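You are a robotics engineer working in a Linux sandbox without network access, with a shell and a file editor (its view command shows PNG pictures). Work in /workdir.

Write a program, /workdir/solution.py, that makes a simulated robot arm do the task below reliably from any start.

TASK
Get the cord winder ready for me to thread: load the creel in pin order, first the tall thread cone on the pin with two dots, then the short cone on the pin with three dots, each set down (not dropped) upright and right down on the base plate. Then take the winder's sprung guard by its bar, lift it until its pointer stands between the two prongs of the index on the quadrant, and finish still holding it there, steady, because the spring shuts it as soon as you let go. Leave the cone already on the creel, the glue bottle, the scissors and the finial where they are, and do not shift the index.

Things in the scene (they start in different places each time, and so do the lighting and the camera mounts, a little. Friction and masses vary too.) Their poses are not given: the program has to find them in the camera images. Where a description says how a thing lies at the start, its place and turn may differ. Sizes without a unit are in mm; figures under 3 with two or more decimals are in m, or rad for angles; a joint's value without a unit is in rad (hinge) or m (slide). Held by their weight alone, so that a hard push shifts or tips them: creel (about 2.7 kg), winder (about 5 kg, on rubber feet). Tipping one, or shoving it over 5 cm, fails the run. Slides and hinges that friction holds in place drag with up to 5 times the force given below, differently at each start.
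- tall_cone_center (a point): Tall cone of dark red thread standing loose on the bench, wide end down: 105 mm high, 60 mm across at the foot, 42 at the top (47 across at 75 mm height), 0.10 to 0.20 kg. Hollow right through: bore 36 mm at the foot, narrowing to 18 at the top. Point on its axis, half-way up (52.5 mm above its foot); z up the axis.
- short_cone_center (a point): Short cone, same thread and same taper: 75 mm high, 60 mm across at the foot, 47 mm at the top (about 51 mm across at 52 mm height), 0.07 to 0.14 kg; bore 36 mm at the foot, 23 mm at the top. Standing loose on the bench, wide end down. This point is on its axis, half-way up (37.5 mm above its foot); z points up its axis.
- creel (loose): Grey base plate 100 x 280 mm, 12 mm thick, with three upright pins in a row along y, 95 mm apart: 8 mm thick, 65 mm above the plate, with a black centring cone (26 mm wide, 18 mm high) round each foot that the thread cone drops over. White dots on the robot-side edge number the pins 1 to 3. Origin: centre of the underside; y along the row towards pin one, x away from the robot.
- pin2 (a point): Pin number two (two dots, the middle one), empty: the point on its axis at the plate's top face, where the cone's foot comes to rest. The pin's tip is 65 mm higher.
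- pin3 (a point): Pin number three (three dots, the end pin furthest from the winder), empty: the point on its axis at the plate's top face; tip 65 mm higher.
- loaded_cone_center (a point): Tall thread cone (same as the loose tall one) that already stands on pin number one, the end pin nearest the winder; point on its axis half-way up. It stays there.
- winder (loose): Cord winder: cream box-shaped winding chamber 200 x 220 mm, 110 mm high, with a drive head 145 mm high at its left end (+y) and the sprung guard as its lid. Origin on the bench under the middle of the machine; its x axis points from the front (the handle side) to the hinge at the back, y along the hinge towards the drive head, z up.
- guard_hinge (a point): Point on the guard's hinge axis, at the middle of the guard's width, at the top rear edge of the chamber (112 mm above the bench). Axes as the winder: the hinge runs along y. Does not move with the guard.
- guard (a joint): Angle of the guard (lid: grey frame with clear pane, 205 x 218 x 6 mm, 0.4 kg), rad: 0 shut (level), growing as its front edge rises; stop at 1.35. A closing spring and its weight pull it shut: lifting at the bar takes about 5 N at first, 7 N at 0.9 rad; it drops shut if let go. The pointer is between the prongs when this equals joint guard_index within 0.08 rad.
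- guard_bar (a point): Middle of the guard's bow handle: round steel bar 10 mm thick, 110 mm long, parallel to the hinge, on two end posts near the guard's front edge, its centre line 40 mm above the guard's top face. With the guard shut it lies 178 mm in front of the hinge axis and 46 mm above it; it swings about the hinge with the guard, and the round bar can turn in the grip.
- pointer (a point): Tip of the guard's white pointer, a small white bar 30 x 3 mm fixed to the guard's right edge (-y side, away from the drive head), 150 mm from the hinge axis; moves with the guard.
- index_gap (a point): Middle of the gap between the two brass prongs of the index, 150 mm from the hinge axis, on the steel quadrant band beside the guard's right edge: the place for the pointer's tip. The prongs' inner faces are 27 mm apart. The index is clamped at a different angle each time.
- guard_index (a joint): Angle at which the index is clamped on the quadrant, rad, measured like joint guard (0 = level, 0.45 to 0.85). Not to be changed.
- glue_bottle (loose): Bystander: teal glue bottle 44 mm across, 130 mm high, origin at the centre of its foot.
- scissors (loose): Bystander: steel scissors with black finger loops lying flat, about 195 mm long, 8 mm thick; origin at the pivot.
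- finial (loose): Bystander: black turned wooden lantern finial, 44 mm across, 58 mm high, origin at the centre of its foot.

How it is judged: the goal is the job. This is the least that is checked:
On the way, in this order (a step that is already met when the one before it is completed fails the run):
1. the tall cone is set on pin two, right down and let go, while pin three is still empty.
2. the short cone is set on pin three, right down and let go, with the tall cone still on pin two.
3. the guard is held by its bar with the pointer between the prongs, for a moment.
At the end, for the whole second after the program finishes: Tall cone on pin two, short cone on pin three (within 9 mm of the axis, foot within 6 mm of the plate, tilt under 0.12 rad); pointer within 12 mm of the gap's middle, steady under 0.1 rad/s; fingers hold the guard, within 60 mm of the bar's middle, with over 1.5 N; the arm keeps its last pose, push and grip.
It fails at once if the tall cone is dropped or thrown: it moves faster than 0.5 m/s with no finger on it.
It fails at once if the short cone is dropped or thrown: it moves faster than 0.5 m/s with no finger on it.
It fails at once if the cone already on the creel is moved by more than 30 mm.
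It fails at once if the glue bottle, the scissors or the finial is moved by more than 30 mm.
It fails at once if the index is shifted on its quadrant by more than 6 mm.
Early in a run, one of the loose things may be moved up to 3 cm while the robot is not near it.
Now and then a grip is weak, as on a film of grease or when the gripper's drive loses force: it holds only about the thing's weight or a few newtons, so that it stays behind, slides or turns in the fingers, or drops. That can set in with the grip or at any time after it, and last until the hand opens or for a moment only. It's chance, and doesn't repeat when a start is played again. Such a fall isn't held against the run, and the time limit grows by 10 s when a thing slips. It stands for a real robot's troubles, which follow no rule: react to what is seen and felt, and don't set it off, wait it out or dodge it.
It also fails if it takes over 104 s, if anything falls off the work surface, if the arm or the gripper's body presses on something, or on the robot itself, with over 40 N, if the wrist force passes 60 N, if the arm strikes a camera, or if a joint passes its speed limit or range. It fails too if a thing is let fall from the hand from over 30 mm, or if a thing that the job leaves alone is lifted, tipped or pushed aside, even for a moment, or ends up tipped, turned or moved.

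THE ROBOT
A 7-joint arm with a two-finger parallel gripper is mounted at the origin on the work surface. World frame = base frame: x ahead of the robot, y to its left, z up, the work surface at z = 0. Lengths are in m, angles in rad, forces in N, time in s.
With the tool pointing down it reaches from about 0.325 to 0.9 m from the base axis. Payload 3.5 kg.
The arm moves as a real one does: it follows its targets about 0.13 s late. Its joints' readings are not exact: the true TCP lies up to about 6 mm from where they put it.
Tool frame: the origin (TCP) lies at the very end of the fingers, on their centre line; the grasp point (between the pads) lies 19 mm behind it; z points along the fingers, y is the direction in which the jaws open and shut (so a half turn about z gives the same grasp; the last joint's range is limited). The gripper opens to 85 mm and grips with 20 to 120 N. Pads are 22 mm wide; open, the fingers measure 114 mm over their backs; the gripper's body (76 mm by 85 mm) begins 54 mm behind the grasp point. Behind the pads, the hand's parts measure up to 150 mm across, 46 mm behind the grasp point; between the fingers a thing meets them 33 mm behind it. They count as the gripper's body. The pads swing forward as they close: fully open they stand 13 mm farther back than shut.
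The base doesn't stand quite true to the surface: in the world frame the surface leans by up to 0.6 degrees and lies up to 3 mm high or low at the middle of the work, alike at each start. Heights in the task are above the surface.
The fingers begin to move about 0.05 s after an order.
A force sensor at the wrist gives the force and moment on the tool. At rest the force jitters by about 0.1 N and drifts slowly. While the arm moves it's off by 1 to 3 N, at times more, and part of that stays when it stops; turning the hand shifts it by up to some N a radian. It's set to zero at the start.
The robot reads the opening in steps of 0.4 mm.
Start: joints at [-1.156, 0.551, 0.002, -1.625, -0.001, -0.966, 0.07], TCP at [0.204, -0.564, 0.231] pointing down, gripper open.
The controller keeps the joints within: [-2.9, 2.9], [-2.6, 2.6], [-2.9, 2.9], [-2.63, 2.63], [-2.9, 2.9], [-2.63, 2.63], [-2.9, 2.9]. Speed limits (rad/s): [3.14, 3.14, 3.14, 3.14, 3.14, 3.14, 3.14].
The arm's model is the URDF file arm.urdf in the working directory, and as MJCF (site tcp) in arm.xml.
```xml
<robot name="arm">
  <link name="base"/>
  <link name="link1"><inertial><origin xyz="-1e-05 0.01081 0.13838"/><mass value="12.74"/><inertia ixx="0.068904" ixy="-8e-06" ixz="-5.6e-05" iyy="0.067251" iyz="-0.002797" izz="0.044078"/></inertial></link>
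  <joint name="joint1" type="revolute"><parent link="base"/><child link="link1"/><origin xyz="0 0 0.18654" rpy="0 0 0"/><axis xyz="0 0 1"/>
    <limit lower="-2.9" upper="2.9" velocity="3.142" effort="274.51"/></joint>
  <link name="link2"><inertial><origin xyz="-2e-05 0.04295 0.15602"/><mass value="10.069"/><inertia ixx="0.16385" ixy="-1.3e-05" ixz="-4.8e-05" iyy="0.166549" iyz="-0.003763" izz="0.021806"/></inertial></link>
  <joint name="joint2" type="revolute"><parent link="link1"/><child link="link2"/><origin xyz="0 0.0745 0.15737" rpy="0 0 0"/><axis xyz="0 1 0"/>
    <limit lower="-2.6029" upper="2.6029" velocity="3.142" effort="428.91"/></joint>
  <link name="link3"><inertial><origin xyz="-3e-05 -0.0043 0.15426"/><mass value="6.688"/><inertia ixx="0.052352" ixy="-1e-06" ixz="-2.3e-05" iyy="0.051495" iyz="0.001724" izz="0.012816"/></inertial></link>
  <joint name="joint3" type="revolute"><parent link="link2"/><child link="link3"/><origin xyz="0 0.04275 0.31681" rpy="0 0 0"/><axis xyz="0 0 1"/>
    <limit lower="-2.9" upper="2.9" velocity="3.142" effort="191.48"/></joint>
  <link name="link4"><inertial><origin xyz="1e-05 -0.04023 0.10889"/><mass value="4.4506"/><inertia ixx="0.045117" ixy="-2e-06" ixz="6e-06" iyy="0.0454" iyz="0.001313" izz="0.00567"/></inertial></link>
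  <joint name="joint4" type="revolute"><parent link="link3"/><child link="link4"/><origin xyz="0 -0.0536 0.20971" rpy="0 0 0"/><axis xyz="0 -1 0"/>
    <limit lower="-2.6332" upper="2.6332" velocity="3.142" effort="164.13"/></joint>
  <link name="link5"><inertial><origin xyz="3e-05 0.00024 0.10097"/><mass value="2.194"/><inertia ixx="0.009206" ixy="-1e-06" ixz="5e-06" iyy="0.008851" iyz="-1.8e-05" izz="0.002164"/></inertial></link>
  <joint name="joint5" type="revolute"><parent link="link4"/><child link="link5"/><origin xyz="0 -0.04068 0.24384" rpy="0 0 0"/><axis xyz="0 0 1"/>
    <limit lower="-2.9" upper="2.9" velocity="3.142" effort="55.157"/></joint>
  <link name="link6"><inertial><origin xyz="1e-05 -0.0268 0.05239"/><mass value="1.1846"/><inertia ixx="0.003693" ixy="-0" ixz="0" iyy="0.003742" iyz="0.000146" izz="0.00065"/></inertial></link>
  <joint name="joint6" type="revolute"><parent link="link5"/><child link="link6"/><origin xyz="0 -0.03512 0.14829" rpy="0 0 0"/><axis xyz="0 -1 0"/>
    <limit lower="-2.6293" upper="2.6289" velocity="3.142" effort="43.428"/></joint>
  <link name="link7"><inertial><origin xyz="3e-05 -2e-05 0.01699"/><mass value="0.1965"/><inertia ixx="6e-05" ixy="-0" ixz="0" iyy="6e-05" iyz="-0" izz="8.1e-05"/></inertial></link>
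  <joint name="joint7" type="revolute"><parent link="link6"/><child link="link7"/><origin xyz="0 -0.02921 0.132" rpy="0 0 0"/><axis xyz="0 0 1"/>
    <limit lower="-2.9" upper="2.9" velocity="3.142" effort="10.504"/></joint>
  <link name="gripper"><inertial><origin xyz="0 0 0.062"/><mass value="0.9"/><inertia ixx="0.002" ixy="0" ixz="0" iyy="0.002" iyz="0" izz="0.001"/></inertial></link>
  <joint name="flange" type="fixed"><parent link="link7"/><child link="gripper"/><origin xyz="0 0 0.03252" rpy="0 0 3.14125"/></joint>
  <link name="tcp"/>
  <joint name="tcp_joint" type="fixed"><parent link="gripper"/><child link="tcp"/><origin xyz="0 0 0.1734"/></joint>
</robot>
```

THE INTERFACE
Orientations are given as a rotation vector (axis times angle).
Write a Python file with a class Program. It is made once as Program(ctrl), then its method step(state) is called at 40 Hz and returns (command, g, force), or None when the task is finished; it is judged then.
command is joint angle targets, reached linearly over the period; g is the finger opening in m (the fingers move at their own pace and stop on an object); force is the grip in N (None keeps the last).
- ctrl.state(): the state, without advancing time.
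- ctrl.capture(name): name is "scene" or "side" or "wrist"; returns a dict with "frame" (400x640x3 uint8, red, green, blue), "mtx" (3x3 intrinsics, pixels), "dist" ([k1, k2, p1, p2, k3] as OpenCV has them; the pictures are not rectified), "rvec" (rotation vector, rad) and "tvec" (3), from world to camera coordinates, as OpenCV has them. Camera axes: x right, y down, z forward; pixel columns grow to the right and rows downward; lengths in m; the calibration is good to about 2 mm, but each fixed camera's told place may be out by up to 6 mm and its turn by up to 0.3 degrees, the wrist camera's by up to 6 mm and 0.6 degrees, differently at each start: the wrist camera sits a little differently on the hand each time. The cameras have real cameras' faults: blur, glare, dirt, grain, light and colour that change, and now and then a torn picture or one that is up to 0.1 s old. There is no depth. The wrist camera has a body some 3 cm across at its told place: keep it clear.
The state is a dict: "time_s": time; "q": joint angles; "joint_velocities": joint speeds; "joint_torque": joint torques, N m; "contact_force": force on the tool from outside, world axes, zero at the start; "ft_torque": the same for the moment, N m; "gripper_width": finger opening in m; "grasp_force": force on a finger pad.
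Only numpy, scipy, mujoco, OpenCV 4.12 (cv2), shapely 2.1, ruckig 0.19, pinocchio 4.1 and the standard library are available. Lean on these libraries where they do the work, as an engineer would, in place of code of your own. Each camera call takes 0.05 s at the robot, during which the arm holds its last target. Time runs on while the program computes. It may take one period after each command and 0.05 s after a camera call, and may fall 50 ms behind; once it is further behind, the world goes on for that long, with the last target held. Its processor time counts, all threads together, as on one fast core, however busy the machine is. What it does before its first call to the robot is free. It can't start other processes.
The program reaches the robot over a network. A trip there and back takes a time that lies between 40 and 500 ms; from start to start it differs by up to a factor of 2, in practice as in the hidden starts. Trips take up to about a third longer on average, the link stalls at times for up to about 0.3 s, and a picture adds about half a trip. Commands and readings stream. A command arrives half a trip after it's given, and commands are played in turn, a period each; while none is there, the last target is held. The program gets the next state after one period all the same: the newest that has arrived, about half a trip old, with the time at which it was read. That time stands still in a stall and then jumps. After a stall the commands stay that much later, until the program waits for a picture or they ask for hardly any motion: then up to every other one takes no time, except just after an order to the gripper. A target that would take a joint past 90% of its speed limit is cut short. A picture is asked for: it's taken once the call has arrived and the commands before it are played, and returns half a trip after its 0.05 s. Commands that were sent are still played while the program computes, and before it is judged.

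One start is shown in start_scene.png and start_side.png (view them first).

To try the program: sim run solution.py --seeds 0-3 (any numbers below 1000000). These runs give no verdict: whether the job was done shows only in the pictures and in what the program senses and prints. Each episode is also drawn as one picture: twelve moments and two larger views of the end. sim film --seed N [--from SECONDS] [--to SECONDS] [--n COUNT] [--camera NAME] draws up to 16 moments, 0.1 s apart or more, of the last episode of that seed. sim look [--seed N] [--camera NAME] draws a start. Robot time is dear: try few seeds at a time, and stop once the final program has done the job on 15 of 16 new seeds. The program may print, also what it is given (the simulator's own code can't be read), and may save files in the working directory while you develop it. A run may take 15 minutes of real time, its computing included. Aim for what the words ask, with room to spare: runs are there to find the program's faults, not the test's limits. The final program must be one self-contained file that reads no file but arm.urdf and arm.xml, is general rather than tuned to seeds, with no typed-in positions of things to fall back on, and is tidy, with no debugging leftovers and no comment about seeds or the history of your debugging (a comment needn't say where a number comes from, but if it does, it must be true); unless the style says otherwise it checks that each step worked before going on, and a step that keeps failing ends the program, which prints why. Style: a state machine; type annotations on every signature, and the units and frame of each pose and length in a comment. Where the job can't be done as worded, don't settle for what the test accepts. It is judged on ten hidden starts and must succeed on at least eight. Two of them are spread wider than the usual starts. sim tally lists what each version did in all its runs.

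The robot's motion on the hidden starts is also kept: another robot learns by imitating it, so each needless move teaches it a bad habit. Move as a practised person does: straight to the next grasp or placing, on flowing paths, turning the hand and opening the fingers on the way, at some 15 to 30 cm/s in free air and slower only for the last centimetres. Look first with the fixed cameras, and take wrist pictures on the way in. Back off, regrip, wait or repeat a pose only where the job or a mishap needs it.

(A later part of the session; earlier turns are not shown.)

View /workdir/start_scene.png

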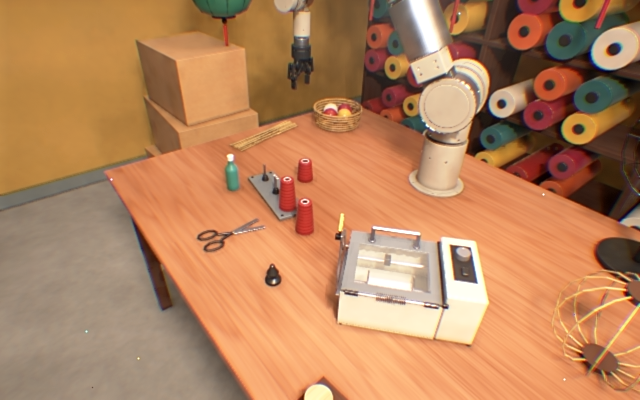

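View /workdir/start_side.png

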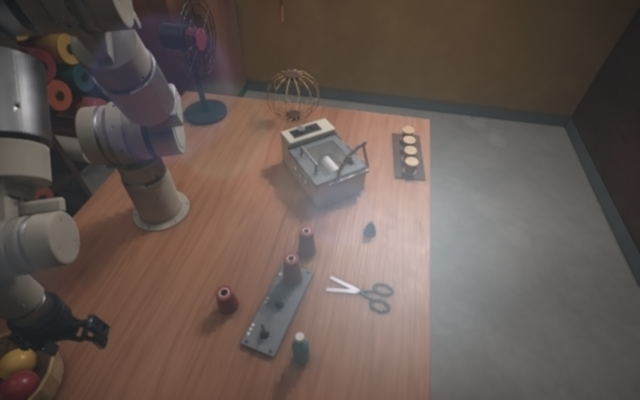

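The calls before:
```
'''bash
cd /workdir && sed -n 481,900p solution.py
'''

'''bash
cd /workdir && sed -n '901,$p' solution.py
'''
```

```text
    return Pose.level(p, yaw), float(np.mean([share for _, share in fits]))


def find_winder(views: Sequence[View]) -> tuple[Pose, float]:
    """Search the bench for the winder with its handle more or less towards the robot."""
    spots = bench_points(0.014)
    bearing = np.arctan2(spots[:, 1], spots[:, 0])
    trials = []
    for yaw in span(2.0, 0.1):
        near = spots[np.abs(bearing - yaw) < 1.25]
        middle = Pose.level(near.mean(0), yaw)
        score = sum(v.support(placed(v.edges_seen(winder_edges, middle)[::3], Pose.level((0, 0, 0), yaw)),
                              near, 2.5) for v in views)
        trials.append((score.max(), Pose.level(near[score.argmax()], yaw)))
    trials.sort(key=lambda t: -t[0])
    return max((agreed(views, winder_edges, pose) for _, pose in trials[:4]), key=lambda f: f[1])


def find_blobs(views: Sequence[View], tints: Sequence[Array], height: float, radius: float,
               count: int, spots: Array = WORK_AREA) -> list[Array]:
    """Feet (m) of the upright things of this size (m) that stand out most in both cameras."""
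    each = [blob_scores(v, t, spots, height, radius) for v, t in zip(views, tints)]
    return [spots[i] for i in peaks_of(spots, np.sum(each, 0) + 2 * np.min(each, 0), count, 0.06)]


def find_creel(views: Sequence[View], cones: Sequence[Array]) -> tuple[Pose, float, int]:
    """The creel's pose, its fit, and which of cones (feet, m) stands on pin one."""
    shifts = grid(span(0.016, 0.004), span(0.016, 0.004), [0.0])
    trials = []
    for (i, foot), yaw in itertools.product(enumerate(cones), span(1.5, 0.075)):
        pose = Pose.level(foot - turn(UP * yaw) @ PINS[1] * (1, 1, 0), yaw)
        score = sum(v.support(placed(PLATE[::2], pose), shifts, 2.0) for v in views)
        trials.append((score.max(), Pose(pose.p + shifts[score.argmax()], pose.r), i))
    trials.sort(key=lambda t: -t[0])
    return max(((*agreed(views, creel_edges, pose), i) for _, pose, i in trials[:3]),
               key=lambda f: f[1])


def evidence(views: Sequence[View], model: Model, pose: Pose, reach: float) -> tuple[Pose, float]:
    """Where within reach (m) of pose the cameras together put the model, and its support."""
    steps = span(reach, 0.003)
    shifts = grid(steps, steps, [0.0])
    maps = [v.support(placed(v.edges_seen(model, pose), pose), shifts, 0.7) for v in views]
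    # Each camera may be out by a step.
    slack = sum(cv2.dilate(m.reshape(len(steps), -1), np.ones((3, 3))).ravel() for m in maps)
    score = slack + 0.2 * sum(maps)
    return Pose(pose.p + shifts[score.argmax()], pose.r), float(score.max())


def refound(view: View, model: Model, pose: Pose, doubt: Sequence[float]) -> tuple[Pose, float]:
    """Fit a thing that is at pose or has been moved up to some 4 cm; return pose and fit."""
    best = view.fit(model, view.search(model, pose, 0.012, 0.002, blur=1.0), doubt)
    if doubt[5]:
        wide = view.search(model, pose, 0.044, 0.004, span(0.12, 0.06))
    else:
        wide = view.search(model, pose, 0.044, 0.002)
    if np.linalg.norm((wide.p - best[0].p)[:2]) > 0.006 or np.abs(wide.r - best[0].r).max() > 0.04:
        best = max(best, view.fit(model, wide, doubt), key=lambda f: f[1])
    return best


def angle_scores(view: View, model: Model, winder: Pose, angles: Array) -> Array:
    """Support for a part that turns about the guard's hinge, at each of angles (rad)."""
    shifts = np.outer(span(0.002, 0.001), winder.r[:, 1])
    poses = (winder @ swung(a) for a in angles)
    return np.array([view.support(placed(view.edges_seen(model, p), p), shifts, 0.8).max()
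                     for p in poses])


# ---------------------------------------------------------------- the scene
# For keeping clear, a thing is a set of balls: rows of x, y, z, radius (m).

def balls(centres: Sequence, radius: float) -> Array:
    """Balls of one radius (mm) at centres (mm)."""
    return np.c_[centres, np.full(len(centres), radius)] * MM


def column(height: float, foot: float, top: float, y: float = 0.0, z: float = 0.0) -> Array:
    """Balls over a tapered column with these radii that stands at (0, y, z), all in mm."""
    rings = [circle((0, y, z + h), np.interp(h, (0, height), (foot, top)) - 3, 14)[:, 0] / MM
             for h in np.linspace(3, height - 3, 7)]
    return balls(np.concatenate(rings + [[(0, y, z + height - 3)]]), 3)


def creel_balls() -> Array:
    """The plate, the cone on pin one and the other two pins."""
    return np.concatenate([balls(grid(span(44, 22), span(132, 22), [6]), 6),
                           column(TALL.height, TALL.foot, TALL.top, 95, 12),
                           balls(grid([0], [0, -95], np.arange(25, 74, 12)), 4)])


def winder_balls() -> Array:
    """The shut winder, its bar, its quadrant and wherever the index may be."""
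    box = grid(np.linspace(-100, 95, 12), np.linspace(-103, 187, 17), np.linspace(22, 112, 5))
    skin = box[(box[:, 2] > 111) | (box[:, 0] < -99) | (box[:, 1] < -102)]
    head = grid(np.linspace(-92, 92, 10), np.linspace(118, 186, 4), [150])
    bar = grid([-78], np.linspace(-55, 55, 12), [158])
    quadrant = [swung(a).to_parent((-r * MM, y * MM, 0)) / MM for a in np.arange(0, 1.5, 0.08)
                for r, y in ((124, -122), (140, -130), (162, -130)) if r < 130 or 0.3 < a < 1.0]
    return np.concatenate([balls(skin, 8), balls(head, 8), balls(bar, 5), balls(quadrant, 5)])


PEDESTAL = balls(np.concatenate(  # the robot's own base and shoulder, world frame
    [circle((0, 0, z), 150, 24)[:, 0] / MM for z in range(30, 480, 45)]), 20)

# How far a thing's pose may be out in a wrist picture: along (m) and about (rad) the world axes.
FINE = (0.01, 0.01, 0.004, 0.01, 0.01, 0.05)
FINE_ROUND = (0.01, 0.01, 0.003, 0, 0, 0)
FINE_FALLEN = (0.01, 0.01, 0.005, 0.05, 0.05, 0.1)


@dataclass(eq=False)
class Thing:
    pose: Pose              # its own frame in the world
    model: Model
    shape: Array            # balls in its own frame
    doubt: Sequence[float]
    checked: bool = False   # seen again since the first look

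    @property
    def balls(self) -> Array:
        return np.c_[self.pose.to_parent(self.shape[:, :3]), self.shape[:, 3]]

    @property
    def upright(self) -> bool:
        return self.pose.r[2, 2] > 0.8

    def refit(self, view: View, least: float) -> bool:
        """Take the pose that view shows, if at least this share of the model fits there."""
        pose, share = refound(view, self.model, self.pose, self.doubt)
        print("   refit", getattr(self.model, "__name__", "creel"), pose.p.round(4), ((pose.p - self.pose.p) * 1e3).round(1), round(pose.yaw, 3), pose.r[:, 2].round(3), round(share, 2))  # DEV
        if share >= least:
            self.pose, self.checked = pose, True
        return share >= least

    def follow(self, first: View, now: View) -> None:
        """Shift by as much as it has moved between two pictures of one fixed camera."""
        doubt = (*ROUGH[:5], self.doubt[5])
        (was, _), (pose, share) = (refound(v, self.model, self.pose, doubt) for v in (first, now))
        print("   neighbour", ((pose.p - was.p) * 1e3).round(1), round(share, 2))  # DEV
        if share > 0.45 and np.linalg.norm(pose.p - was.p) > 0.006:
            self.pose = Pose(self.pose.p + pose.p - was.p, pose.r @ was.r.T @ self.pose.r)
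        self.checked = True


@dataclass
class Scene:
    cones: dict[Cone, Thing]
    creel: Thing
    winder: Thing
    bystanders: list[Thing]
    covered: Array  # points (m) of the bench that were not bare at the start, as under the scissors

    def things(self, but: Thing | None = None) -> list[Thing]:
        every = [*self.cones.values(), self.creel, self.winder, *self.bystanders]
        return [t for t in every if t is not but]

    def obstacles(self, but: Thing | None = None) -> Array:
        return np.concatenate([PEDESTAL] + [t.balls for t in self.things(but)])

    def pin(self, number: int) -> Array:
        """Where (m) the foot of a cone on this pin rests."""
        return self.creel.pose.to_parent(PINS[number])

    def floor(self, point: Array) -> Array:
        """The point (m) under point on which a cone would rest: on the plate or the bench."""
        on_plate = np.all(np.abs(self.creel.pose.to_local(point)[:2]) < (0.05, 0.14))
        return np.r_[point[:2], self.creel.pose.p[2] + PLATE_TOP * on_plate]


def find_scene(views: Sequence[View]) -> Scene | None:
    """Find everything in the fixed cameras' pictures; None if they are not clear."""
    tints = [v.redness() for v in views]
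    feet = find_blobs(views, tints, 0.095, 0.026, 3)
    creel, creel_fit, loaded = find_creel(views, feet)
    winder, winder_fit = find_winder(views)
    del feet[loaded]
    options = [[evidence(views, cone.edges, Pose.level(foot), 0.024)
                for cone, foot in zip((TALL, SHORT), order)] for order in (feet, feet[::-1])]
    (tall, tall_fit), (short, short_fit) = max(options, key=lambda o: o[0][1] + o[1][1])
    print("   survey", round(creel_fit, 2), round(winder_fit, 2), [[round(s, 2) for _, s in o] for o in options], tall.p.round(3), short.p.round(3), creel.p.round(3), winder.p.round(3), round(winder.yaw, 2))  # DEV
    if min(creel_fit, winder_fit) < 0.35 or min(tall_fit, short_fit) < 0.25:
        return None
    bottle = find_blobs(views, [-t for t in tints], 0.1, 0.02, 1)[0]
    taken = shapely.union_all(
        [shapely.MultiPoint(creel.to_parent(PLATE[:, 0])).convex_hull,
         shapely.MultiPoint(winder.to_parent(HOUSING[:, 0])).convex_hull,
         shapely.MultiPoint([tall.p, short.p, bottle]).buffer(0.02)]).buffer(0.025)
    free = WORK_AREA[~shapely.contains_xy(taken, WORK_AREA[:, :2])]
    finial = find_blobs(views, [v.darkness() for v in views], 0.045, 0.018, 1, free)[0]
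    return Scene(
        {cone: Thing(pose, cone.edges, column(cone.height, cone.foot, cone.top), FINE_ROUND)
         for cone, pose in ((TALL, tall), (SHORT, short))},
        Thing(creel, creel_edges, creel_balls(), FINE),
        Thing(winder, winder_edges, winder_balls(), FINE),
        [Thing(Pose.level(bottle), bottle_edges, column(130, 24, 18), FINE_ROUND),
         Thing(Pose.level(finial), finial_edges, column(58, 24, 16), FINE_ROUND)],
        free[np.all([v.sample(v.greyness(), free) > 0.5 for v in views], 0)])


def find_fallen(fixed: Sequence[View], wrist: View, scene: Scene, cone: Cone) -> tuple[Pose, float]:
    """Search the bench for a cone that got away, standing or lying; return pose and support."""
    other = SHORT if cone is TALL else TALL
    standing = scene.cones[other]
    if not standing.checked:  # it may have been moved since the first look
        standing.pose = evidence(fixed, other.edges, standing.pose, 0.039)[0]
    outlines = [pose.to_parent(column(c.height, c.foot + 4, c.top + 4)[:, :3]) for c, pose in
                ((other, standing.pose), (TALL, Pose.level(scene.pin(1))))]
    score = np.zeros(len(WORK_AREA))
    for view in fixed:
        tint = view.redness()
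        for outline in outlines:
            cv2.fillConvexPoly(tint, cv2.convexHull(np.int32(view.project(outline))), 0.0)
        score += view.sample(cv2.GaussianBlur(tint, (0, 0), 4), WORK_AREA + UP * 0.035)
    spots = [scene.floor(WORK_AREA[i]) for i in peaks_of(WORK_AREA, score, 3, 0.06)]
    poses = [Pose.level(p) for p in spots + [scene.pin(2), scene.pin(3)]]
    poses += [cone.lying(p, heading) for p in spots for heading in np.arange(24) * np.pi / 12]
    trials = [evidence([*fixed, wrist], cone.edges, pose, 0.03) for pose in poses]
    known = np.array([outline.mean(0) for outline in outlines])
    middles = [pose.to_parent(UP * cone.height * MM / 2) for pose, _ in trials]
    return max((t for t, m in zip(trials, middles) if np.linalg.norm(known - m, axis=1).min() > 0.045),
               key=lambda t: t[1])


# ---------------------------------------------------------------- the arm and its paths

RATE = 40.0        # Hz
PAD_BACK = 0.019   # m from the TCP back to the grasp point
FREE_SPEED = 0.28  # m/s
NEAR_SPEED = 0.16  # m/s, on the way in to a grasp or a pin
CREEP_SPEED = 0.009  # m/s, when feeling for a surface
CREEP_LEAD = 0.0028  # m by which the target may then run ahead of the hand
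JOINT_SPEED = 1.4  # rad/s
CORNERING = 1.0    # m/s^2


class Arm:
    """Kinematics of the TCP.

    The spare freedom ties joint three to joint five: both rest while the hand points down,
    and the elbow helps with a sideways lean, which keeps the wrist off its singularity.
    """
    TIE = np.array([0, 0, 1.0, 0, -1.0, 0, 0])

    def __init__(self) -> None:
        self.model = mujoco.MjModel.from_xml_path("arm.xml")
        self.data = mujoco.MjData(self.model)

    def tool(self, q: Array) -> Pose:
        self.data.qpos[:] = q
        mujoco.mj_kinematics(self.model, self.data)
        return Pose(self.data.site_xpos[0].copy(), self.data.site_xmat[0].reshape(3, 3).copy())

    def joints(self, goal: Pose, q: Array) -> Array | None:
        """Joint angles (rad) near q that put the TCP at goal; None if out of reach or range."""
        q, jacobian = q.copy(), np.zeros((6, 7))
        for _ in range(8):
            now = self.tool(q)
            error = np.r_[goal.p - now.p, cv2.Rodrigues(goal.r @ now.r.T)[0].ravel()]
            if np.abs(error).max() < 2e-5:
                return q if np.all(np.abs(q) < self.model.jnt_range[:, 1] - 0.06) else None
            mujoco.mj_comPos(self.model, self.data)
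            mujoco.mj_jacSite(self.model, self.data, jacobian[:3], jacobian[3:], 0)
            q += np.linalg.solve(np.vstack([jacobian, self.TIE]), np.r_[error, 0]).clip(-0.4, 0.4)
        return None

    def track(self, path: Sequence[Pose], q: Array) -> Array | None:
        """Joint angles (rad) along a path that starts at q; None if the arm cannot follow it."""
        rows = [q]
        for pose in path[1:]:
            q = self.joints(pose, q)
            if q is None or np.abs(q - rows[-1]).max() > 0.3:
                return None
            rows.append(q)
        return np.array(rows)


def pointing_down(yaw: float) -> Array:
    """Tool orientation with the fingers down and the camera's side (tool x) towards yaw (rad)."""
    return turn(UP * yaw) @ np.diag([1.0, -1.0, -1.0])


def backed(tool: Pose, distance: float) -> Pose:
    """The tool pose drawn back along the fingers by distance (m)."""
    return Pose(tool.p - tool.r[:, 2] * distance, tool.r)


def hand_boxes(opening: float, held: tuple[Cone, Pose] | None = None) -> list:
    """Boxes (mm, tool frame) round the body, the fingers at opening (m) and a held cone."""
    y = opening / 2 / MM
    finger = [((-12, y, -55), (12, y + 15, 0)), ((-20, y, -70), (20, y + 26, -40)),
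              ((-20, y, -120), (20, max(y + 33, 65), -55))]
    boxes = [((-38, -43, -175), (38, 43, -72)), *finger,
             *(((a[0], -b[1], a[2]), (b[0], -a[1], b[2])) for a, b in finger)]
    if held:
        cone, pose = held
        ends = pose.to_parent([(0, 0, 0), (0, 0, cone.height * MM)]) / MM
        girth = cone.foot * np.sqrt(np.clip(1 - pose.r[:, 2] ** 2, 0, 1))
        boxes.append((ends.min(0) - girth, ends.max(0) + girth))
    return boxes


# The wrist and its camera (mm, tool frame).
WRIST_BOXES = [((-50, -50, -400), (50, 50, -170)), ((35, -20, -165), (103, 20, -123))]


def clearance(tools: Sequence[Pose], boxes: Sequence, obstacles: Array) -> Array:
    """For each tool pose, the gap (m) from the boxes (mm, tool frame) to the obstacle balls."""
    low, high = np.float32([*boxes, *WRIST_BOXES]).transpose(1, 0, 2) * np.float32(MM)
    middle, half = (low + high) / 2, (high - low) / 2
    gaps = []
    for tool in tools:
        local = tool.to_local(obstacles[:, :3])
        near = (np.abs(local[:, :2]).max(1) < 0.16) & (local[:, 2] < 0.15)
        outside = np.abs(np.float32(local[near])[:, None] - middle) - half
        distance = np.linalg.norm(np.maximum(outside, 0), axis=2) + np.minimum(outside.max(2), 0)
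        wrist_height = (tool.p[2] + middle[-2:] @ tool.r[2] - half[-2:] @ np.abs(tool.r[2])).min()
        gaps.append((distance.min(1) - obstacles[near, 3]).min(initial=min(0.1, wrist_height)))
    return np.array(gaps)


def curve(start: Pose, corners: Sequence[Array], end: Pose,
          straight: tuple[float, float] = (0.0, 0.0)) -> list[Pose]:
    """Evenly spaced tool poses that round the corners (m); the straight (m) ends do not turn."""
    control = np.array([start.p, *corners, end.p])
    degree = min(2, len(control) - 1)
    knots = np.r_[[0] * degree, np.linspace(0, 1, len(control) - degree + 1), [1] * degree]
    spline, t = BSpline(knots, control, degree), np.linspace(0, 1, 400)
    along = np.r_[0, np.cumsum(np.linalg.norm(np.diff(spline(t), axis=0), axis=1) + 1e-9)]
    # Yaw is counted from the arm's own bearing, so it never turns past the last joint's stop.
    bearings = [np.arctan2(e.p[1], e.p[0]) for e in (start, end)]
    yaws = [b + wrap(e.yaw - b) for b, e in zip(bearings, (start, end))]
    s = np.linspace(0, along[-1], int(max(30, along[-1] / 0.008, abs(yaws[1] - yaws[0]) / 0.025)))
    first, last = np.minimum(straight, 0.35 * s[-1])
    u = np.clip((s - first) / (s[-1] - first - last), 0, 1)
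    u = u * u * (3 - 2 * u)
    leans = Slerp((0, 1), Rotation.from_matrix([pointing_down(e.yaw).T @ e.r for e in (start, end)]))
    return [Pose(p, pointing_down(yaw) @ lean) for p, yaw, lean in
            zip(spline(np.interp(s, along, t)), np.interp(u, (0, 1), yaws), leans(u).as_matrix())]


def transit(start: Pose, end: Pose, boxes: Sequence, obstacles: Array, leave: Array) -> list[Pose]:
    """The lowest arch from start to end that keeps clear; it sets off along leave (m)."""
    ends = clearance([start, end], boxes, obstacles) - 0.004
    a, b = start.p + leave, end.p
    best: tuple[float, list[Pose]] | None = None
    for lift in (0.0, 0.02, 0.04, 0.06, 0.09, 0.12, 0.16, 0.2):
        top = max(a[2], b[2]) + lift
        corners = [np.r_[a[:2], top], np.r_[b[:2], top]] if lift else []
        if leave.any() and (not lift or np.linalg.norm(leave[:2]) > 0.005):
            corners.insert(0, a)
        path = curve(start, corners, end, (np.linalg.norm(leave), 0.0))
        away = np.array([[np.linalg.norm((t.p - e.p)[:2]) for e in (start, end)] for t in path[::2]])
        wanted = np.minimum((ends + 0.3 * away).min(1), 0.03)
        slack = float((clearance(path[::2], boxes, obstacles) - wanted).min())
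        if best is None or slack > best[0]:
            best = slack, path
        if slack >= 0:
            break
    return best[1]


def schedule(path: Sequence[Pose], q: Array, speed: float, landing: float) -> Array:
    """Joint targets (rad), one per tick, at speed (m/s): slower in bends, landing (m/s) at the end."""
    chords = np.diff([pose.p for pose in path], axis=0)
    lengths = np.linalg.norm(chords, axis=1) + 1e-7
    bend = np.linalg.norm(np.gradient(unit(chords), axis=0), axis=1) / lengths
    to_go = lengths[::-1].cumsum()[::-1]
    allowed = np.minimum(np.sqrt(CORNERING / (bend + 1e-6)), landing + 4.0 * to_go).clip(0.02, speed)
    seconds = np.maximum(lengths / allowed, np.abs(np.diff(q, axis=0)).max(1) / JOINT_SPEED)
    seconds = gaussian_filter1d(maximum_filter1d(seconds, 3), 1.5, mode="nearest")
    # Ruckig adds the smooth start and stop, on a path stretched where it must be slow.
    s = np.r_[0, seconds.cumsum()] * speed
    request, motion = ruckig.InputParameter(1), ruckig.Trajectory(1)
    request.target_position, request.max_velocity = [s[-1]], [speed]
    request.max_acceleration, request.max_jerk = [0.9], [6.0]
    ruckig.Ruckig(1).calculate(request, motion)
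    ticks = np.arange(1, np.ceil(motion.duration * RATE) + 1) / RATE
    return CubicSpline(s, q)([motion.at_time(min(t, motion.duration))[0][0] for t in ticks])


# ---------------------------------------------------------------- the job

class Step(Enum):
    SURVEY = auto()
    REACH_CONE = auto()
    GRASP_CONE = auto()
    CARRY = auto()
    SET_DOWN = auto()
    FIND_CONE = auto()
    STAND_UP = auto()
    REACH_BAR = auto()
    GRASP_BAR = auto()
    LIFT_GUARD = auto()
    CHECK_POINTER = auto()
    DONE = auto()


class GiveUp(Exception):
    """The job cannot go on; the message says why."""


Moves = Generator[Command, None, Any]
Test = Callable[[], bool]

JOBS = ((TALL, 2), (SHORT, 3))  # each cone and its pin, in order
TRIES = 4                       # like failures that end the program
GRIP = 30.0                     # N
FIRM_GRIP = 60.0                # N, on a cone that is held crosswise
GRIP_DEPTH = 0.040              # m from the TCP up to the top of a standing cone
HOVER = 0.006                   # m from that top up to the TCP for the last look
SIDE_HOVER = 0.08               # m short of the grasp for the last look at a lying cone
REST_HOVER = 0.06               # m above the bench from which that cone is lowered
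SIDE_OPENING = 0.076            # m, on the way in to it
CONE_OPENING = 0.085            # m, on the way in
BAR_OPENING = 0.040             # m, on the way in
LET_GO = 0.016                  # m by which the fingers open to release a cone
BUMP = 15.0                     # N of unexpected force that stops a move
TOUCH = 3.5                     # N that show a cone's foot has landed
SAG = 0.042                     # share of the guard's angle that the arm yields to its spring
```

```text
ON_MARK = 0.03                  # rad, pointer to index
ANGLES = np.arange(0.39, 0.92, 0.006)  # rad, where the index is looked for
NO_WINDER = "the winder is not clear in the wrist picture"


def never() -> bool:
    return False


class Program:
    """State machine. Each state is a generator that yields commands and returns the next state."""

    def __init__(self, ctrl: Any) -> None:
        self.ctrl = ctrl
        self.arm = Arm()
        self.state: dict[str, Any] = ctrl.state()
        self.q = np.array(self.state["q"], float)  # joint targets, rad
        self.opening, self.grip = CONE_OPENING, GRIP  # the gripper's order: m, N
        self.scene: Scene | None = None
        self.first_look: View | None = None  # the scene camera's picture at the start
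        self.mount: Pose | None = None   # the wrist camera in the tool frame, as told
        self.mount_shift = np.zeros(3)   # m, tool frame: from its told to its true place
        self.jobs = list(JOBS)
        self.held: Pose | None = None    # the held cone in the tool frame
        self.grip_width = 0.0            # m, the opening that held belongs to
        self.pick_height: float | None = None  # m, of the TCP when that cone stood on the bench
        self.back_off = 0.0              # m the fingers must withdraw to be free of a thing
        self.index_scores = np.zeros(len(ANGLES))
        self.angle = 0.0                 # rad, the guard angle that the hand's target stands for
        self.aim = 0.0                   # rad, the same, to go to
        self.failures: dict[str, int] = {}
        self.moves = self.run()

    def step(self, state: dict[str, Any]) -> Command | None:
        self.state = state
        return next(self.moves, None)

    def run(self) -> Moves:
        states = {
            Step.SURVEY: self.survey, Step.REACH_CONE: self.reach_cone,
            Step.GRASP_CONE: self.grasp_cone, Step.CARRY: self.carry,
            Step.SET_DOWN: self.set_down, Step.FIND_CONE: self.find_cone,
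            Step.STAND_UP: self.stand_up, Step.REACH_BAR: self.reach_bar,
            Step.GRASP_BAR: self.grasp_bar, Step.LIFT_GUARD: self.lift_guard,
            Step.CHECK_POINTER: self.check_pointer}
        step = Step.SURVEY
        try:
            while step is not Step.DONE:
                print(f"{self.state['time_s']:5.1f} s  {step.name}")
                step = yield from states[step]()
            print("Done: the creel is loaded and the guard is held at the index.")
        except GiveUp as reason:
            print(f"Stopped in {step.name}: {reason}.")

    def failed(self, what: str, then: Step) -> Step:
        """Count a failure and name the state that deals with it, or give up."""
        print(f"         {what}")
        self.failures[what] = self.failures.get(what, 0) + 1
        if self.failures[what] >= TRIES:
            raise GiveUp(f"{what}, {TRIES} times")
        return then

    # ------------------------------------------------------------ what is known and felt

    @property
    def target(self) -> Pose:
        """Where the TCP is told to be."""
        return self.arm.tool(self.q)

    @property
    def tool(self) -> Pose:
        """Where the joint readings put the TCP."""
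        return self.arm.tool(np.array(self.state["q"]))

    @property
    def force(self) -> Array:
        """Force on the tool (N, world axes)."""
        return np.array(self.state["contact_force"], float)

    @property
    def width(self) -> float:
        """The fingers' opening (m)."""
        return float(self.state["gripper_width"])

    @property
    def cone(self) -> Cone:
        """The cone whose turn it is."""
        return self.jobs[0][0]

    @property
    def loose(self) -> Thing:
        """That cone in the scene."""
        return self.scene.cones[self.cone]

    @property
    def pin(self) -> Array:
        """Where (m) that cone's foot belongs."""
        return self.scene.pin(self.jobs[0][1])

    def boxes(self, opening: float) -> list:
        return hand_boxes(opening, (self.cone, self.held) if self.held else None)

    def bump_test(self) -> Test:
        """A test for a force that is neither there now nor just the sensor's offset."""
        rest = self.force
        return lambda: bool(min(np.linalg.norm(self.force - f) for f in (rest, 0.0)) > BUMP)

    def cone_lost(self) -> bool:
        return self.width < 2 * self.cone.top * MM - 0.004

    def bar_lost(self) -> bool:
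        return not 0.005 < self.width < 0.02

    # ------------------------------------------------------------ looking

    def fixed_views(self) -> list[View]:
        return [View(self.ctrl.capture(name)) for name in ("scene", "side")]

    def wrist_view(self) -> View:
        """A wrist picture, with the corrected camera pose and what the hand hides of it."""
        shot = self.ctrl.capture("wrist")
        tool = told_camera(shot) @ self.mount.inverse()
        view = View(shot, tool @ Pose(self.mount.p + self.mount_shift, self.mount.r))
        view.hand = tool, self.boxes(self.width)
        return view

    def calibrate_wrist(self) -> None:
        """Find from the open pads how far the wrist camera sits from its told place."""
        view, tool = View(self.ctrl.capture("wrist")), self.tool
        self.mount = tool.inverse() @ view.camera
        pads, share = view.fit(pad_edges, view.search(pad_edges, tool, 0.009, 0.001, blur=1.0),
                               (0.004, 0.004, 0.002, 0, 0, 0), (3, 2, 2))
        if share > 0.3:
            self.mount_shift = -tool.to_local(pads.p)
        print("   mount", self.mount_shift.round(4), round(share, 2))  # DEV

    def check_neighbours(self, wrist: View, tool: Pose, opening: float) -> None:
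        """Look again at whatever would be in the way of the hand at tool, had it been moved."""
        fixed = None
        for thing in self.scene.things():
            if thing.checked or clearance([tool], hand_boxes(opening), thing.balls)[0] > 0.035:
                continue
            if not (wrist.shows(thing.model, thing.pose) and thing.refit(wrist, 0.55)):
                fixed = fixed or View(self.ctrl.capture("scene"))
                thing.follow(self.first_look, fixed)

    def refit_held(self, view: View) -> None:
        """Bring held up to date: how far the cone has slid, and how it sits between the pads."""
        tool, boxes = view.hand
        view.hand = tool, boxes[:-1]  # the cone does not hide itself
        slid = self.cone.slid(self.grip_width - self.width)
        shifted = slid > 0.004 or not self.loose.upright
        self.held = Pose(self.held.p - self.held.r[:, 2] * slid * shifted, self.held.r)
        self.grip_width = self.width
        if shifted:
            self.pick_height = None
        doubt = (0.005, 0.005, 0.008, 0.1, 0.1, 0) if shifted else (0.005, 0.005, 0.002, 0.04, 0.04, 0)
        guess = view.search(self.cone.edges, tool @ self.held, 0.018, 0.001, blur=1.0)
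        pose, share = view.fit(self.cone.edges, guess, doubt, (8, 6, 4, 3, 2))
        print("   held", ((pose.p - (tool @ self.held).p) * 1e3).round(1), pose.r[:, 2].round(3), round(share, 2), round(slid, 4))  # DEV
        if share > 0.5:
            self.held = tool.inverse() @ pose
        view.hand = tool, self.boxes(self.width)

    # ------------------------------------------------------------ moving

    def order(self) -> Command:
        return self.q.copy(), self.opening, self.grip

    def wait(self, seconds: float, until: Test = never) -> Moves:
        """Hold still; return whether until came true within seconds."""
        for _ in range(round(seconds * RATE)):
            if until():
                return True
            yield self.order()
        return False

    def settle(self) -> Moves:
        """Let the arm catch up with its target, so that a picture is sharp."""
        yield from self.wait(0.175)

    def track(self, path: Sequence[Pose]) -> Array:
        """Joint angles (rad) along a path from the present target."""
        track = self.arm.track(path, self.q)
        if track is None:
            raise GiveUp(f"the arm cannot reach {path[-1].p.round(3)}")
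        return track

    def follow(self, path: Sequence[Pose], speed: float = FREE_SPEED, landing: float = FREE_SPEED,
               trouble: Test = never, opening: float | None = None) -> Moves:
        """Run along path; return False if trouble stopped it.

        The fingers go to opening (m) as soon as they are free of what they last held.
        """
        free_after, self.back_off = self.back_off, 0.0
        stride = np.zeros(7)
        for q in schedule(path, self.track(path), speed, landing):
            if trouble():
                for share in (0.8, 0.6, 0.4, 0.2):
                    self.q = self.q + share * stride
                    yield self.order()
                return False
            stride, self.q = q - self.q, q
            if opening is not None and np.linalg.norm(self.target.p - path[0].p) >= free_after:
                self.opening = opening
            yield self.order()
        return True

    def path_to(self, goal: Pose, opening: float) -> list[Pose]:
        """A clear way for the empty hand, whose fingers go to opening (m)."""
        start = self.target
        return transit(start, goal, hand_boxes(max(opening, self.opening)), self.scene.obstacles(),
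                       -start.r[:, 2] * self.back_off)

    def carry_path(self, goal: Pose) -> list[Pose]:
        """A clear way for the hand with the cone in it."""
        return transit(self.target, goal, self.boxes(self.width),
                       self.scene.obstacles(but=self.loose), UP * (0.03 if self.loose.upright else 0.08))

    def reach(self, goal: Pose, opening: float) -> Moves:
        """Take the empty hand to goal and let it settle; return False after a bump."""
        path = self.path_to(goal, opening)
        if not (yield from self.follow(path, trouble=self.bump_test(), opening=opening)):
            yield from self.withdraw(0.04)
            return False
        yield from self.settle()
        return True

    def withdraw(self, distance: float) -> Moves:
        """Go straight up to distance (m) above where the hand is."""
        up = Pose(self.tool.p + UP * distance, self.target.r)
        yield from self.follow(curve(self.target, [], up), NEAR_SPEED)

    def move_in(self, grasp: Pose, depth: float) -> Moves:
        """Line up with grasp and go the last depth (m) straight; return False after a bump."""
        corners = [backed(grasp, depth + d).p for d in (HOVER, -HOVER)]
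        arrived = yield from self.follow(curve(self.target, corners, grasp, (0, depth)),
                                         NEAR_SPEED, 0.08, self.bump_test())
        self.back_off = depth + 0.01
        return arrived

    def close_fingers(self, grip: float, thinnest: float, thickest: float) -> Moves:
        """Grip with grip (N); return whether the fingers press on a thing this thick (m)."""
        self.opening, self.grip = 0.0, grip
        start = self.width
        since, width = self.state["time_s"], start

        def stopped() -> bool:
            nonlocal since, width
            if abs(self.width - width) > 0.0005:
                since, width = self.state["time_s"], self.width
            patience = 0.04 if self.state["grasp_force"] > 0.6 * grip else 0.3
            return width < start - 0.003 and self.state["time_s"] - since > patience

        yield from self.wait(2.0, stopped)
        self.grip_width = self.width
        print("   grip", self.width, round(self.state["grasp_force"], 1), self.force.round(1))  # DEV
        return thinnest < self.width < thickest and self.state["grasp_force"] > 0.3 * grip

    def open_fingers(self, opening: float) -> Moves:
        """Open to opening (m) and wait until the fingers are seen to have let go."""
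        clear = min(self.width + 0.004, opening - 0.002)
        self.opening, self.grip, self.held = opening, GRIP, None
        if not (yield from self.wait(2.0, lambda: self.width > clear)):
            raise GiveUp("the fingers do not open")

    def seat(self, foot: Array, tool: Pose) -> Pose:
        """The tool pose, turned much like tool, that stands the held cone on foot (m)."""
        axis = (tool @ self.held).r[:, 2]
        lean = np.arccos(min(axis[2], 1.0))
        r = turn(unit(np.cross(axis, UP)) * lean) @ tool.r if lean > 0.04 else tool.r
        return Pose(foot - r @ self.held.p, r)

    def lower(self, seat: Pose, straight: float, doubt: float) -> Moves:
        """Lower the held cone to seat, the last straight (m) plumb, until its foot is felt to land.

        The hand creeps from doubt (m) above seat on. Return how far (m) above seat the cone
        landed, or None if it was lost or nothing was felt.
        """
        rest = self.force[2]

        def landed() -> bool:
            near = self.tool.p[2] < seat.p[2] + doubt + 0.004
            return self.force[2] - rest > (TOUCH if near else 2 * TOUCH)

        def ended() -> bool:
            return landed() or self.cone_lost()

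        goal = Pose(seat.p + UP * (doubt - 0.0012), seat.r)
        corners = [seat.p + UP * d for d in (straight + 0.01, straight)]
        yield from self.follow(curve(self.target, corners, goal, (0, straight)), NEAR_SPEED, 0.02, ended)
        yield from self.wait(0.4, ended)
        for _ in range(round(6 * RATE)):
            if ended() or goal.p[2] < seat.p[2] - doubt - 0.01:
                break
            if self.tool.p[2] - goal.p[2] < CREEP_LEAD:  # bounds the force, however late it is felt
                goal = Pose(goal.p - UP * CREEP_SPEED / RATE, goal.r)
                self.q = self.track([self.target, goal])[-1]
            yield self.order()
        print("   touch", round(self.tool.p[2] - seat.p[2], 4), (self.force - rest * UP).round(1), self.width)  # DEV
        return float(self.tool.p[2] - seat.p[2]) if landed() and not self.cone_lost() else None

    def release(self) -> Moves:
        """Let go of the landed cone."""
        self.back_off = GRIP_DEPTH + 0.01
        yield from self.open_fingers(self.width + LET_GO)

    # ------------------------------------------------------------ choosing poses

    def best_yaw(self, tcp: Array, opening: float, liked: float) -> float:
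        """The yaw (rad) nearest to liked at which the hand has room with its TCP at tcp (m)."""
        turns = span(np.pi * 0.7, np.pi / 20)
        room = clearance([Pose(tcp, pointing_down(liked + t)) for t in turns],
                         hand_boxes(opening), self.scene.obstacles(but=self.loose))
        room[np.abs(wrap(liked + turns - np.arctan2(tcp[1], tcp[0]))) > 2.6] = -1  # the last joint
        return float(liked + turns[np.argmax(np.minimum(room, 0.03) - 0.008 * np.abs(turns))])

    def top_grasp(self, liked: float) -> Pose:
        """Tool pose that takes the standing cone from above, at a yaw near liked (rad)."""
        tcp = self.loose.pose.to_parent(UP * (self.cone.height * MM - GRIP_DEPTH))
< truncated lines 321-353 >
... np.argsort(-liking):
            hover = backed(grasps[i], SIDE_HOVER)
            if rooms[i] > 0 and self.effort(self.path_to(hover, SIDE_OPENING)
                                            + curve(hover, [], grasps[i])) < 4.0:
                return grasps[i]
        raise GiveUp(f"there is no room to take hold of the fallen {self.cone.name}")

    def resting_places(self) -> Iterator[Pose]:
        """Tool poses that put the cone held crosswise down in the open: upright if that can be."""
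        start, cone = self.target, self.target @ self.held
        spots = bench_points(0.03)
        room = KDTree(self.scene.obstacles(but=self.loose)[:, :2]).query(spots[:, :2])[0]
        bare = KDTree(self.scene.covered).query(spots)[0] > 0.08
        spots = spots[(room > 0.09) & bare & (np.abs(np.linalg.norm(spots, axis=1) - 0.54) < 0.12)]
        spots = [self.scene.floor(spots[i]) for i in
                 peaks_of(spots, -np.linalg.norm(spots - start.p, axis=1), 12, 0.07)]
        upright = self.seat(start.p, start).r
        if upright[2, 2] < -np.cos(1.2):
            for foot, swing in itertools.product(spots, sorted(span(np.pi, np.pi / 6), key=abs)):
                r = turn(UP * swing) @ upright
                yield Pose(foot - r @ self.held.p, r)
        heading = np.arctan2(cone.r[1, 2], cone.r[0, 2])
        for middle, across in itertools.product(spots, (1.3, -1.3, 0.8, -0.8)):
            wanted = np.arctan2(middle[1], middle[0]) + across
            lying = self.cone.lying(middle, wanted)
            if max(map(self.room_at, self.side_grasps(lying)[:4])) > 0.02:
                r = turn(UP * (wanted - heading)) @ start.r
                yield Pose(lying.p - r @ self.held.p, r)

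    def resting_place(self) -> Pose:
        """The first of those that has room and that the arm can get to."""
        for seat in self.resting_places():
            above = Pose(seat.p + UP * REST_HOVER, seat.r)
            if (self.room_at(seat) > 0.02 and self.effort(curve(self.target, [above.p], seat)) < 3.0
                    and self.effort(self.carry_path(above) + curve(above, [], seat)) < 3.0):
                return seat
        raise GiveUp(f"there is no room to stand the {self.cone.name} up")

    def bar_pose(self, angle: float) -> Pose:
        """Tool pose on the bar with the guard at angle (rad): fingers down, camera by the index."""
        winder = self.scene.winder.pose
        bar = (winder @ swung(angle)).to_parent(BAR)
        return Pose(bar - UP * PAD_BACK, pointing_down(winder.yaw - np.pi / 2))

    # ------------------------------------------------------------ states: the cones

    def survey(self) -> Moves:
        """Calibrate the wrist camera and find everything with the fixed ones."""
        yield self.order()
        self.calibrate_wrist()
        views = self.fixed_views()
        self.scene, self.first_look = find_scene(views), views[0]
        if self.scene is None:
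            return self.failed("the fixed cameras do not show every thing", Step.SURVEY)
        return Step.REACH_CONE

    def reach_cone(self) -> Moves:
        """Go to just short of the cone and find it in the wrist camera."""
        loose, name = self.loose, self.cone.name
        if loose.upright:
            grasp = self.top_grasp(self.scene.creel.pose.yaw - np.pi / 2)
            hover, opening = backed(grasp, GRIP_DEPTH + HOVER), CONE_OPENING
        else:
            grasp = self.side_grasp()
            hover, opening = backed(grasp, SIDE_HOVER), SIDE_OPENING
        if not (yield from self.reach(hover, opening)):
            return self.failed(f"the hand met something on its way to the {name}", Step.FIND_CONE)
        view = self.wrist_view()
        if not loose.refit(view, 0.4):
            return self.failed(f"the {name} is not where it was seen", Step.FIND_CONE)
        if loose.upright and np.linalg.norm(loose.pose.p - self.pin) < 0.007:
            return self.next_job()  # it has slipped right down its own pin
        self.check_neighbours(view, grasp, opening)
        return Step.GRASP_CONE

    def grasp_cone(self) -> Moves:
        """Bring the fingers round the cone and grip it."""
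        cone, loose, hover, opening = self.cone, self.loose, self.target, self.opening
        if loose.upright:
            grasp, grip = self.top_grasp(hover.yaw), GRIP
        else:
            alike = [g for g in self.side_grasps(loose.pose) if np.trace(g.r.T @ hover.r) > 2.8]
            if not alike:
                return self.failed(f"the {cone.name} has rolled on", Step.REACH_CONE)
            grasp = max(alike, key=lambda g: min(self.room_at(g), 0.014) / 0.1 + np.trace(g.r.T @ hover.r))
            grip = FIRM_GRIP
        if not (yield from self.move_in(grasp, GRIP_DEPTH)):
            yield from self.withdraw(0.07)
            return self.failed(f"the hand met something by the {cone.name}", Step.FIND_CONE)
        # A grip narrower than the cone's top has only caught its flank.
        thinnest = 2 * cone.top * MM + (0.002 if loose.upright else -0.003)
        if not (yield from self.close_fingers(grip, thinnest, 2 * cone.foot * MM + 0.002)):
            yield from self.open_fingers(opening)
            return self.failed(f"the fingers have no hold on the {cone.name}", Step.REACH_CONE)
        self.held = grasp.inverse() @ loose.pose
        self.pick_height = grasp.p[2] if loose.pose.p[2] < self.scene.creel.pose.p[2] + 0.006 else None
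        if not loose.upright:
            return Step.STAND_UP
        if min(np.linalg.norm((loose.pose.p - self.scene.pin(n))[:2]) for n in (2, 3)) < 0.02:
            yield from self.withdraw(PIN_TOP)  # off the pin that it fell on
        return Step.CARRY

    def carry_to(self, goal: Pose) -> Moves:
        """Take the held cone to goal and let it settle; return False if it got away."""
        bumped = self.bump_test()
        arrived = yield from self.follow(self.carry_path(goal),
                                         trouble=lambda: self.cone_lost() or bumped())
        yield from self.settle()
        if not arrived and not self.cone_lost():
            yield from self.withdraw(0.04)
            self.failed(f"the {self.cone.name} met something on its way", Step.CARRY)
            return (yield from self.carry_to(goal))
        return not self.cone_lost()

    def slipped(self) -> Step:
        return self.failed(f"the {self.cone.name} slipped from the fingers", Step.FIND_CONE)

    def carry(self) -> Moves:
        """Take the cone to just above its pin; find the creel and the cone in the wrist camera."""
        tcp = self.pin + UP * self.held.p[2]
        opening = self.width + LET_GO
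        down = Pose(tcp, pointing_down(
            self.best_yaw(tcp, opening, self.scene.creel.pose.yaw - np.pi / 2)))
        if not (yield from self.carry_to(backed(down, PIN_TOP + 0.022))):
            return self.slipped()
        while True:
            view = self.wrist_view()
            self.refit_held(view)
            if self.scene.creel.refit(view, 0.45):
                break
            self.failed("the creel is not clear in the wrist picture", Step.CARRY)
            yield from self.withdraw(0.03)
            yield from self.settle()
        self.check_neighbours(view, down, opening)
        return Step.SET_DOWN

    def set_down(self) -> Moves:
        """Lower the cone over its pin until the plate is felt, then let go."""
        yaw = self.best_yaw(self.pin + UP * self.held.p[2], self.width + LET_GO, self.target.yaw)
        seat = self.seat(self.pin, Pose(self.pin, turn(UP * wrap(yaw - self.target.yaw)) @ self.target.r))
        if self.pick_height is not None and abs(self.pick_height + PLATE_TOP - seat.p[2]) < 0.006:
            # The bench that the cone stood on tells the plate's height better than a picture.
            seat = Pose(np.r_[seat.p[:2], self.pick_height + PLATE_TOP - 0.0008], seat.r)
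        miss = yield from self.lower(seat, PIN_TOP - PLATE_TOP + 0.008,
                                     0.004 if self.pick_height is None else 0.0)
        if self.cone_lost():
            return self.slipped()
        if miss is None or miss - max(0.0, self.cone.slid(self.grip_width - self.width)) > 0.005:
            yield from self.withdraw(max(0.01, seat.p[2] + PIN_TOP + 0.01 - self.tool.p[2]))
            return self.failed(f"the {self.cone.name} did not go right down", Step.CARRY)
        yield from self.release()
        self.loose.pose = Pose.level(self.pin)
        return self.next_job()

    def next_job(self) -> Step:
        del self.jobs[0]
        self.scene.creel.model = partial(creel_edges, loaded=(1, 2) if self.jobs else (1, 2, 3))
        return Step.REACH_CONE if self.jobs else Step.REACH_BAR

    def find_cone(self) -> Moves:
        """After a mishap: look with all three cameras for where and how the cone has come to rest."""
        self.opening, self.grip, self.held = CONE_OPENING, GRIP, None
        if self.target.p[2] < 0.14:
            yield from self.withdraw(0.16 - self.tool.p[2])
        yield from self.settle()
        wrist = self.wrist_view()
        if self.loose.upright and wrist.shows(self.cone.edges, self.loose.pose) and self.loose.refit(wrist, 0.65):
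            return Step.REACH_CONE  # it stayed behind
        pose, support = find_fallen(self.fixed_views(), wrist, self.scene, self.cone)
        for _ in range(8):  # a cone on its side may roll for a while
            yield self.order()
            before = pose
            pose, support = find_fallen(self.fixed_views(), self.wrist_view(), self.scene, self.cone)
            print("   fallen", pose.p.round(3), pose.r[:, 2].round(2), round(support, 2))  # DEV
            if np.linalg.norm(pose.p - before.p) < 0.008:
                break
        if support < 0.35:
            yield from self.withdraw(0.05)
            return self.failed(f"the {self.cone.name} is not to be seen", Step.FIND_CONE)
        self.believe(pose)
        return Step.REACH_CONE

    def stand_up(self) -> Moves:
        """Stand the fallen cone on a free spot, or first lay it there if it was hemmed in."""
        seat = self.resting_place()
        rest = seat @ self.held
        if not (yield from self.carry_to(Pose(seat.p + UP * REST_HOVER, seat.r))):
            return self.slipped()
        if rest.r[2, 2] > 0.8:
            self.refit_held(self.wrist_view())
            seat = self.seat(rest.p, self.target)
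        miss = yield from self.lower(seat, 0.025, 0.009)
        if self.cone_lost():
            return self.slipped()
        if miss is None:
            raise GiveUp(f"the bench is not felt under the {self.cone.name}")
        yield from self.release()
        self.believe(rest)
        if self.loose.upright:
            return Step.REACH_CONE
        return self.failed(f"the {self.cone.name} had to be laid in the open", Step.REACH_CONE)

    def believe(self, pose: Pose) -> None:
        """Note that the loose cone has come to rest at about pose."""
        self.loose.pose, self.loose.doubt = pose, FINE_FALLEN
        if self.loose.upright:
            self.loose.pose, self.loose.doubt = Pose.level(self.scene.floor(pose.p)), FINE_ROUND

    # ------------------------------------------------------------ states: the guard

    def reach_bar(self) -> Moves:
        """Go to above the bar; find the winder and its index in the wrist camera."""
        higher = 0.03 * self.failures.get(NO_WINDER, 0)
        if not (yield from self.reach(backed(self.bar_pose(0.0), 0.085 + higher), BAR_OPENING)):
            return self.failed("the hand met something on its way to the bar", Step.REACH_BAR)
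        view = self.wrist_view()
        if not self.scene.winder.refit(view, 0.4):
            return self.failed(NO_WINDER, Step.REACH_BAR)
        self.index_scores += angle_scores(view, index_edges, self.scene.winder.pose, ANGLES)
        print("   index", round(self.index, 3), self.index_scores.max().round(2), self.index_scores[np.abs(ANGLES - self.index) > 0.06].max().round(2))  # DEV
        return Step.GRASP_BAR

    @property
    def index(self) -> float:
        """The index's angle (rad) by all wrist pictures so far."""
        return float(ANGLES[self.index_scores.argmax()])

    def grasp_bar(self) -> Moves:
        """Come down astride the bar and grip it."""
        if not (yield from self.move_in(self.bar_pose(0.0), 0.035)):
            return self.failed("the hand met something by the bar", Step.REACH_BAR)
        if not (yield from self.close_fingers(GRIP, 0.006, 0.014)):
            yield from self.open_fingers(BAR_OPENING)
            return self.failed("the fingers have no hold on the bar", Step.REACH_BAR)
        self.angle, self.aim = 0.0, self.index * (1 + SAG)
        return Step.LIFT_GUARD

    def guard_slipped(self) -> Moves:
        yield from self.open_fingers(BAR_OPENING)
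        return self.failed("the bar slipped from the fingers", Step.REACH_BAR)

    def lift_guard(self) -> Moves:
        """Swing the guard about its hinge to the angle aimed at."""
        rest = self.force
        arc = [self.bar_pose(a) for a in np.linspace(self.angle, self.aim, 30)]
        arrived = yield from self.follow(
            arc, 0.13, 0.05, lambda: self.bar_lost() or np.linalg.norm(self.force - rest) > 2.5 * BUMP)
        yield from self.wait(0.3, self.bar_lost)
        if self.bar_lost():
            return (yield from self.guard_slipped())
        if not arrived:
            raise GiveUp("the guard is jammed")
        self.angle = self.aim
        return Step.CHECK_POINTER

    def check_pointer(self) -> Moves:
        """See that the pointer stands between the prongs and feel that it stays; else aim again."""
        view, winder, before = self.wrist_view(), self.scene.winder.pose, self.force
        self.index_scores += angle_scores(view, index_edges, winder, ANGLES)
        angles = np.r_[0.0, self.angle + np.arange(-0.24, 0.08, 0.006)]
        scores = angle_scores(view, guard_edges, winder, angles)
        guard = float(angles[scores.argmax()])
        print("   check", round(self.angle, 3), "index", round(self.index, 3), self.index_scores.max().round(2), self.index_scores[np.abs(ANGLES - self.index) > 0.06].max().round(2), "guard", round(guard, 3), scores.max().round(2), scores[np.abs(angles - guard) > 0.04].max().round(2), self.force.round(1), self.width)  # DEV
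        moved = yield from self.wait(
            0.3, lambda: self.bar_lost() or np.linalg.norm(self.force - before) > 3.0)
        if self.bar_lost() or guard == 0.0:
            return (yield from self.guard_slipped())
        if moved or min(scores.max(), self.index_scores.max()) < 0.1:
            return self.failed("the pointer is not plain and steady", Step.CHECK_POINTER)
        if abs(self.index - guard) > ON_MARK:
            self.aim = self.angle + self.index - guard
            return self.failed("the pointer is off the middle of the gap", Step.LIFT_GUARD)
        return Step.DONE
```

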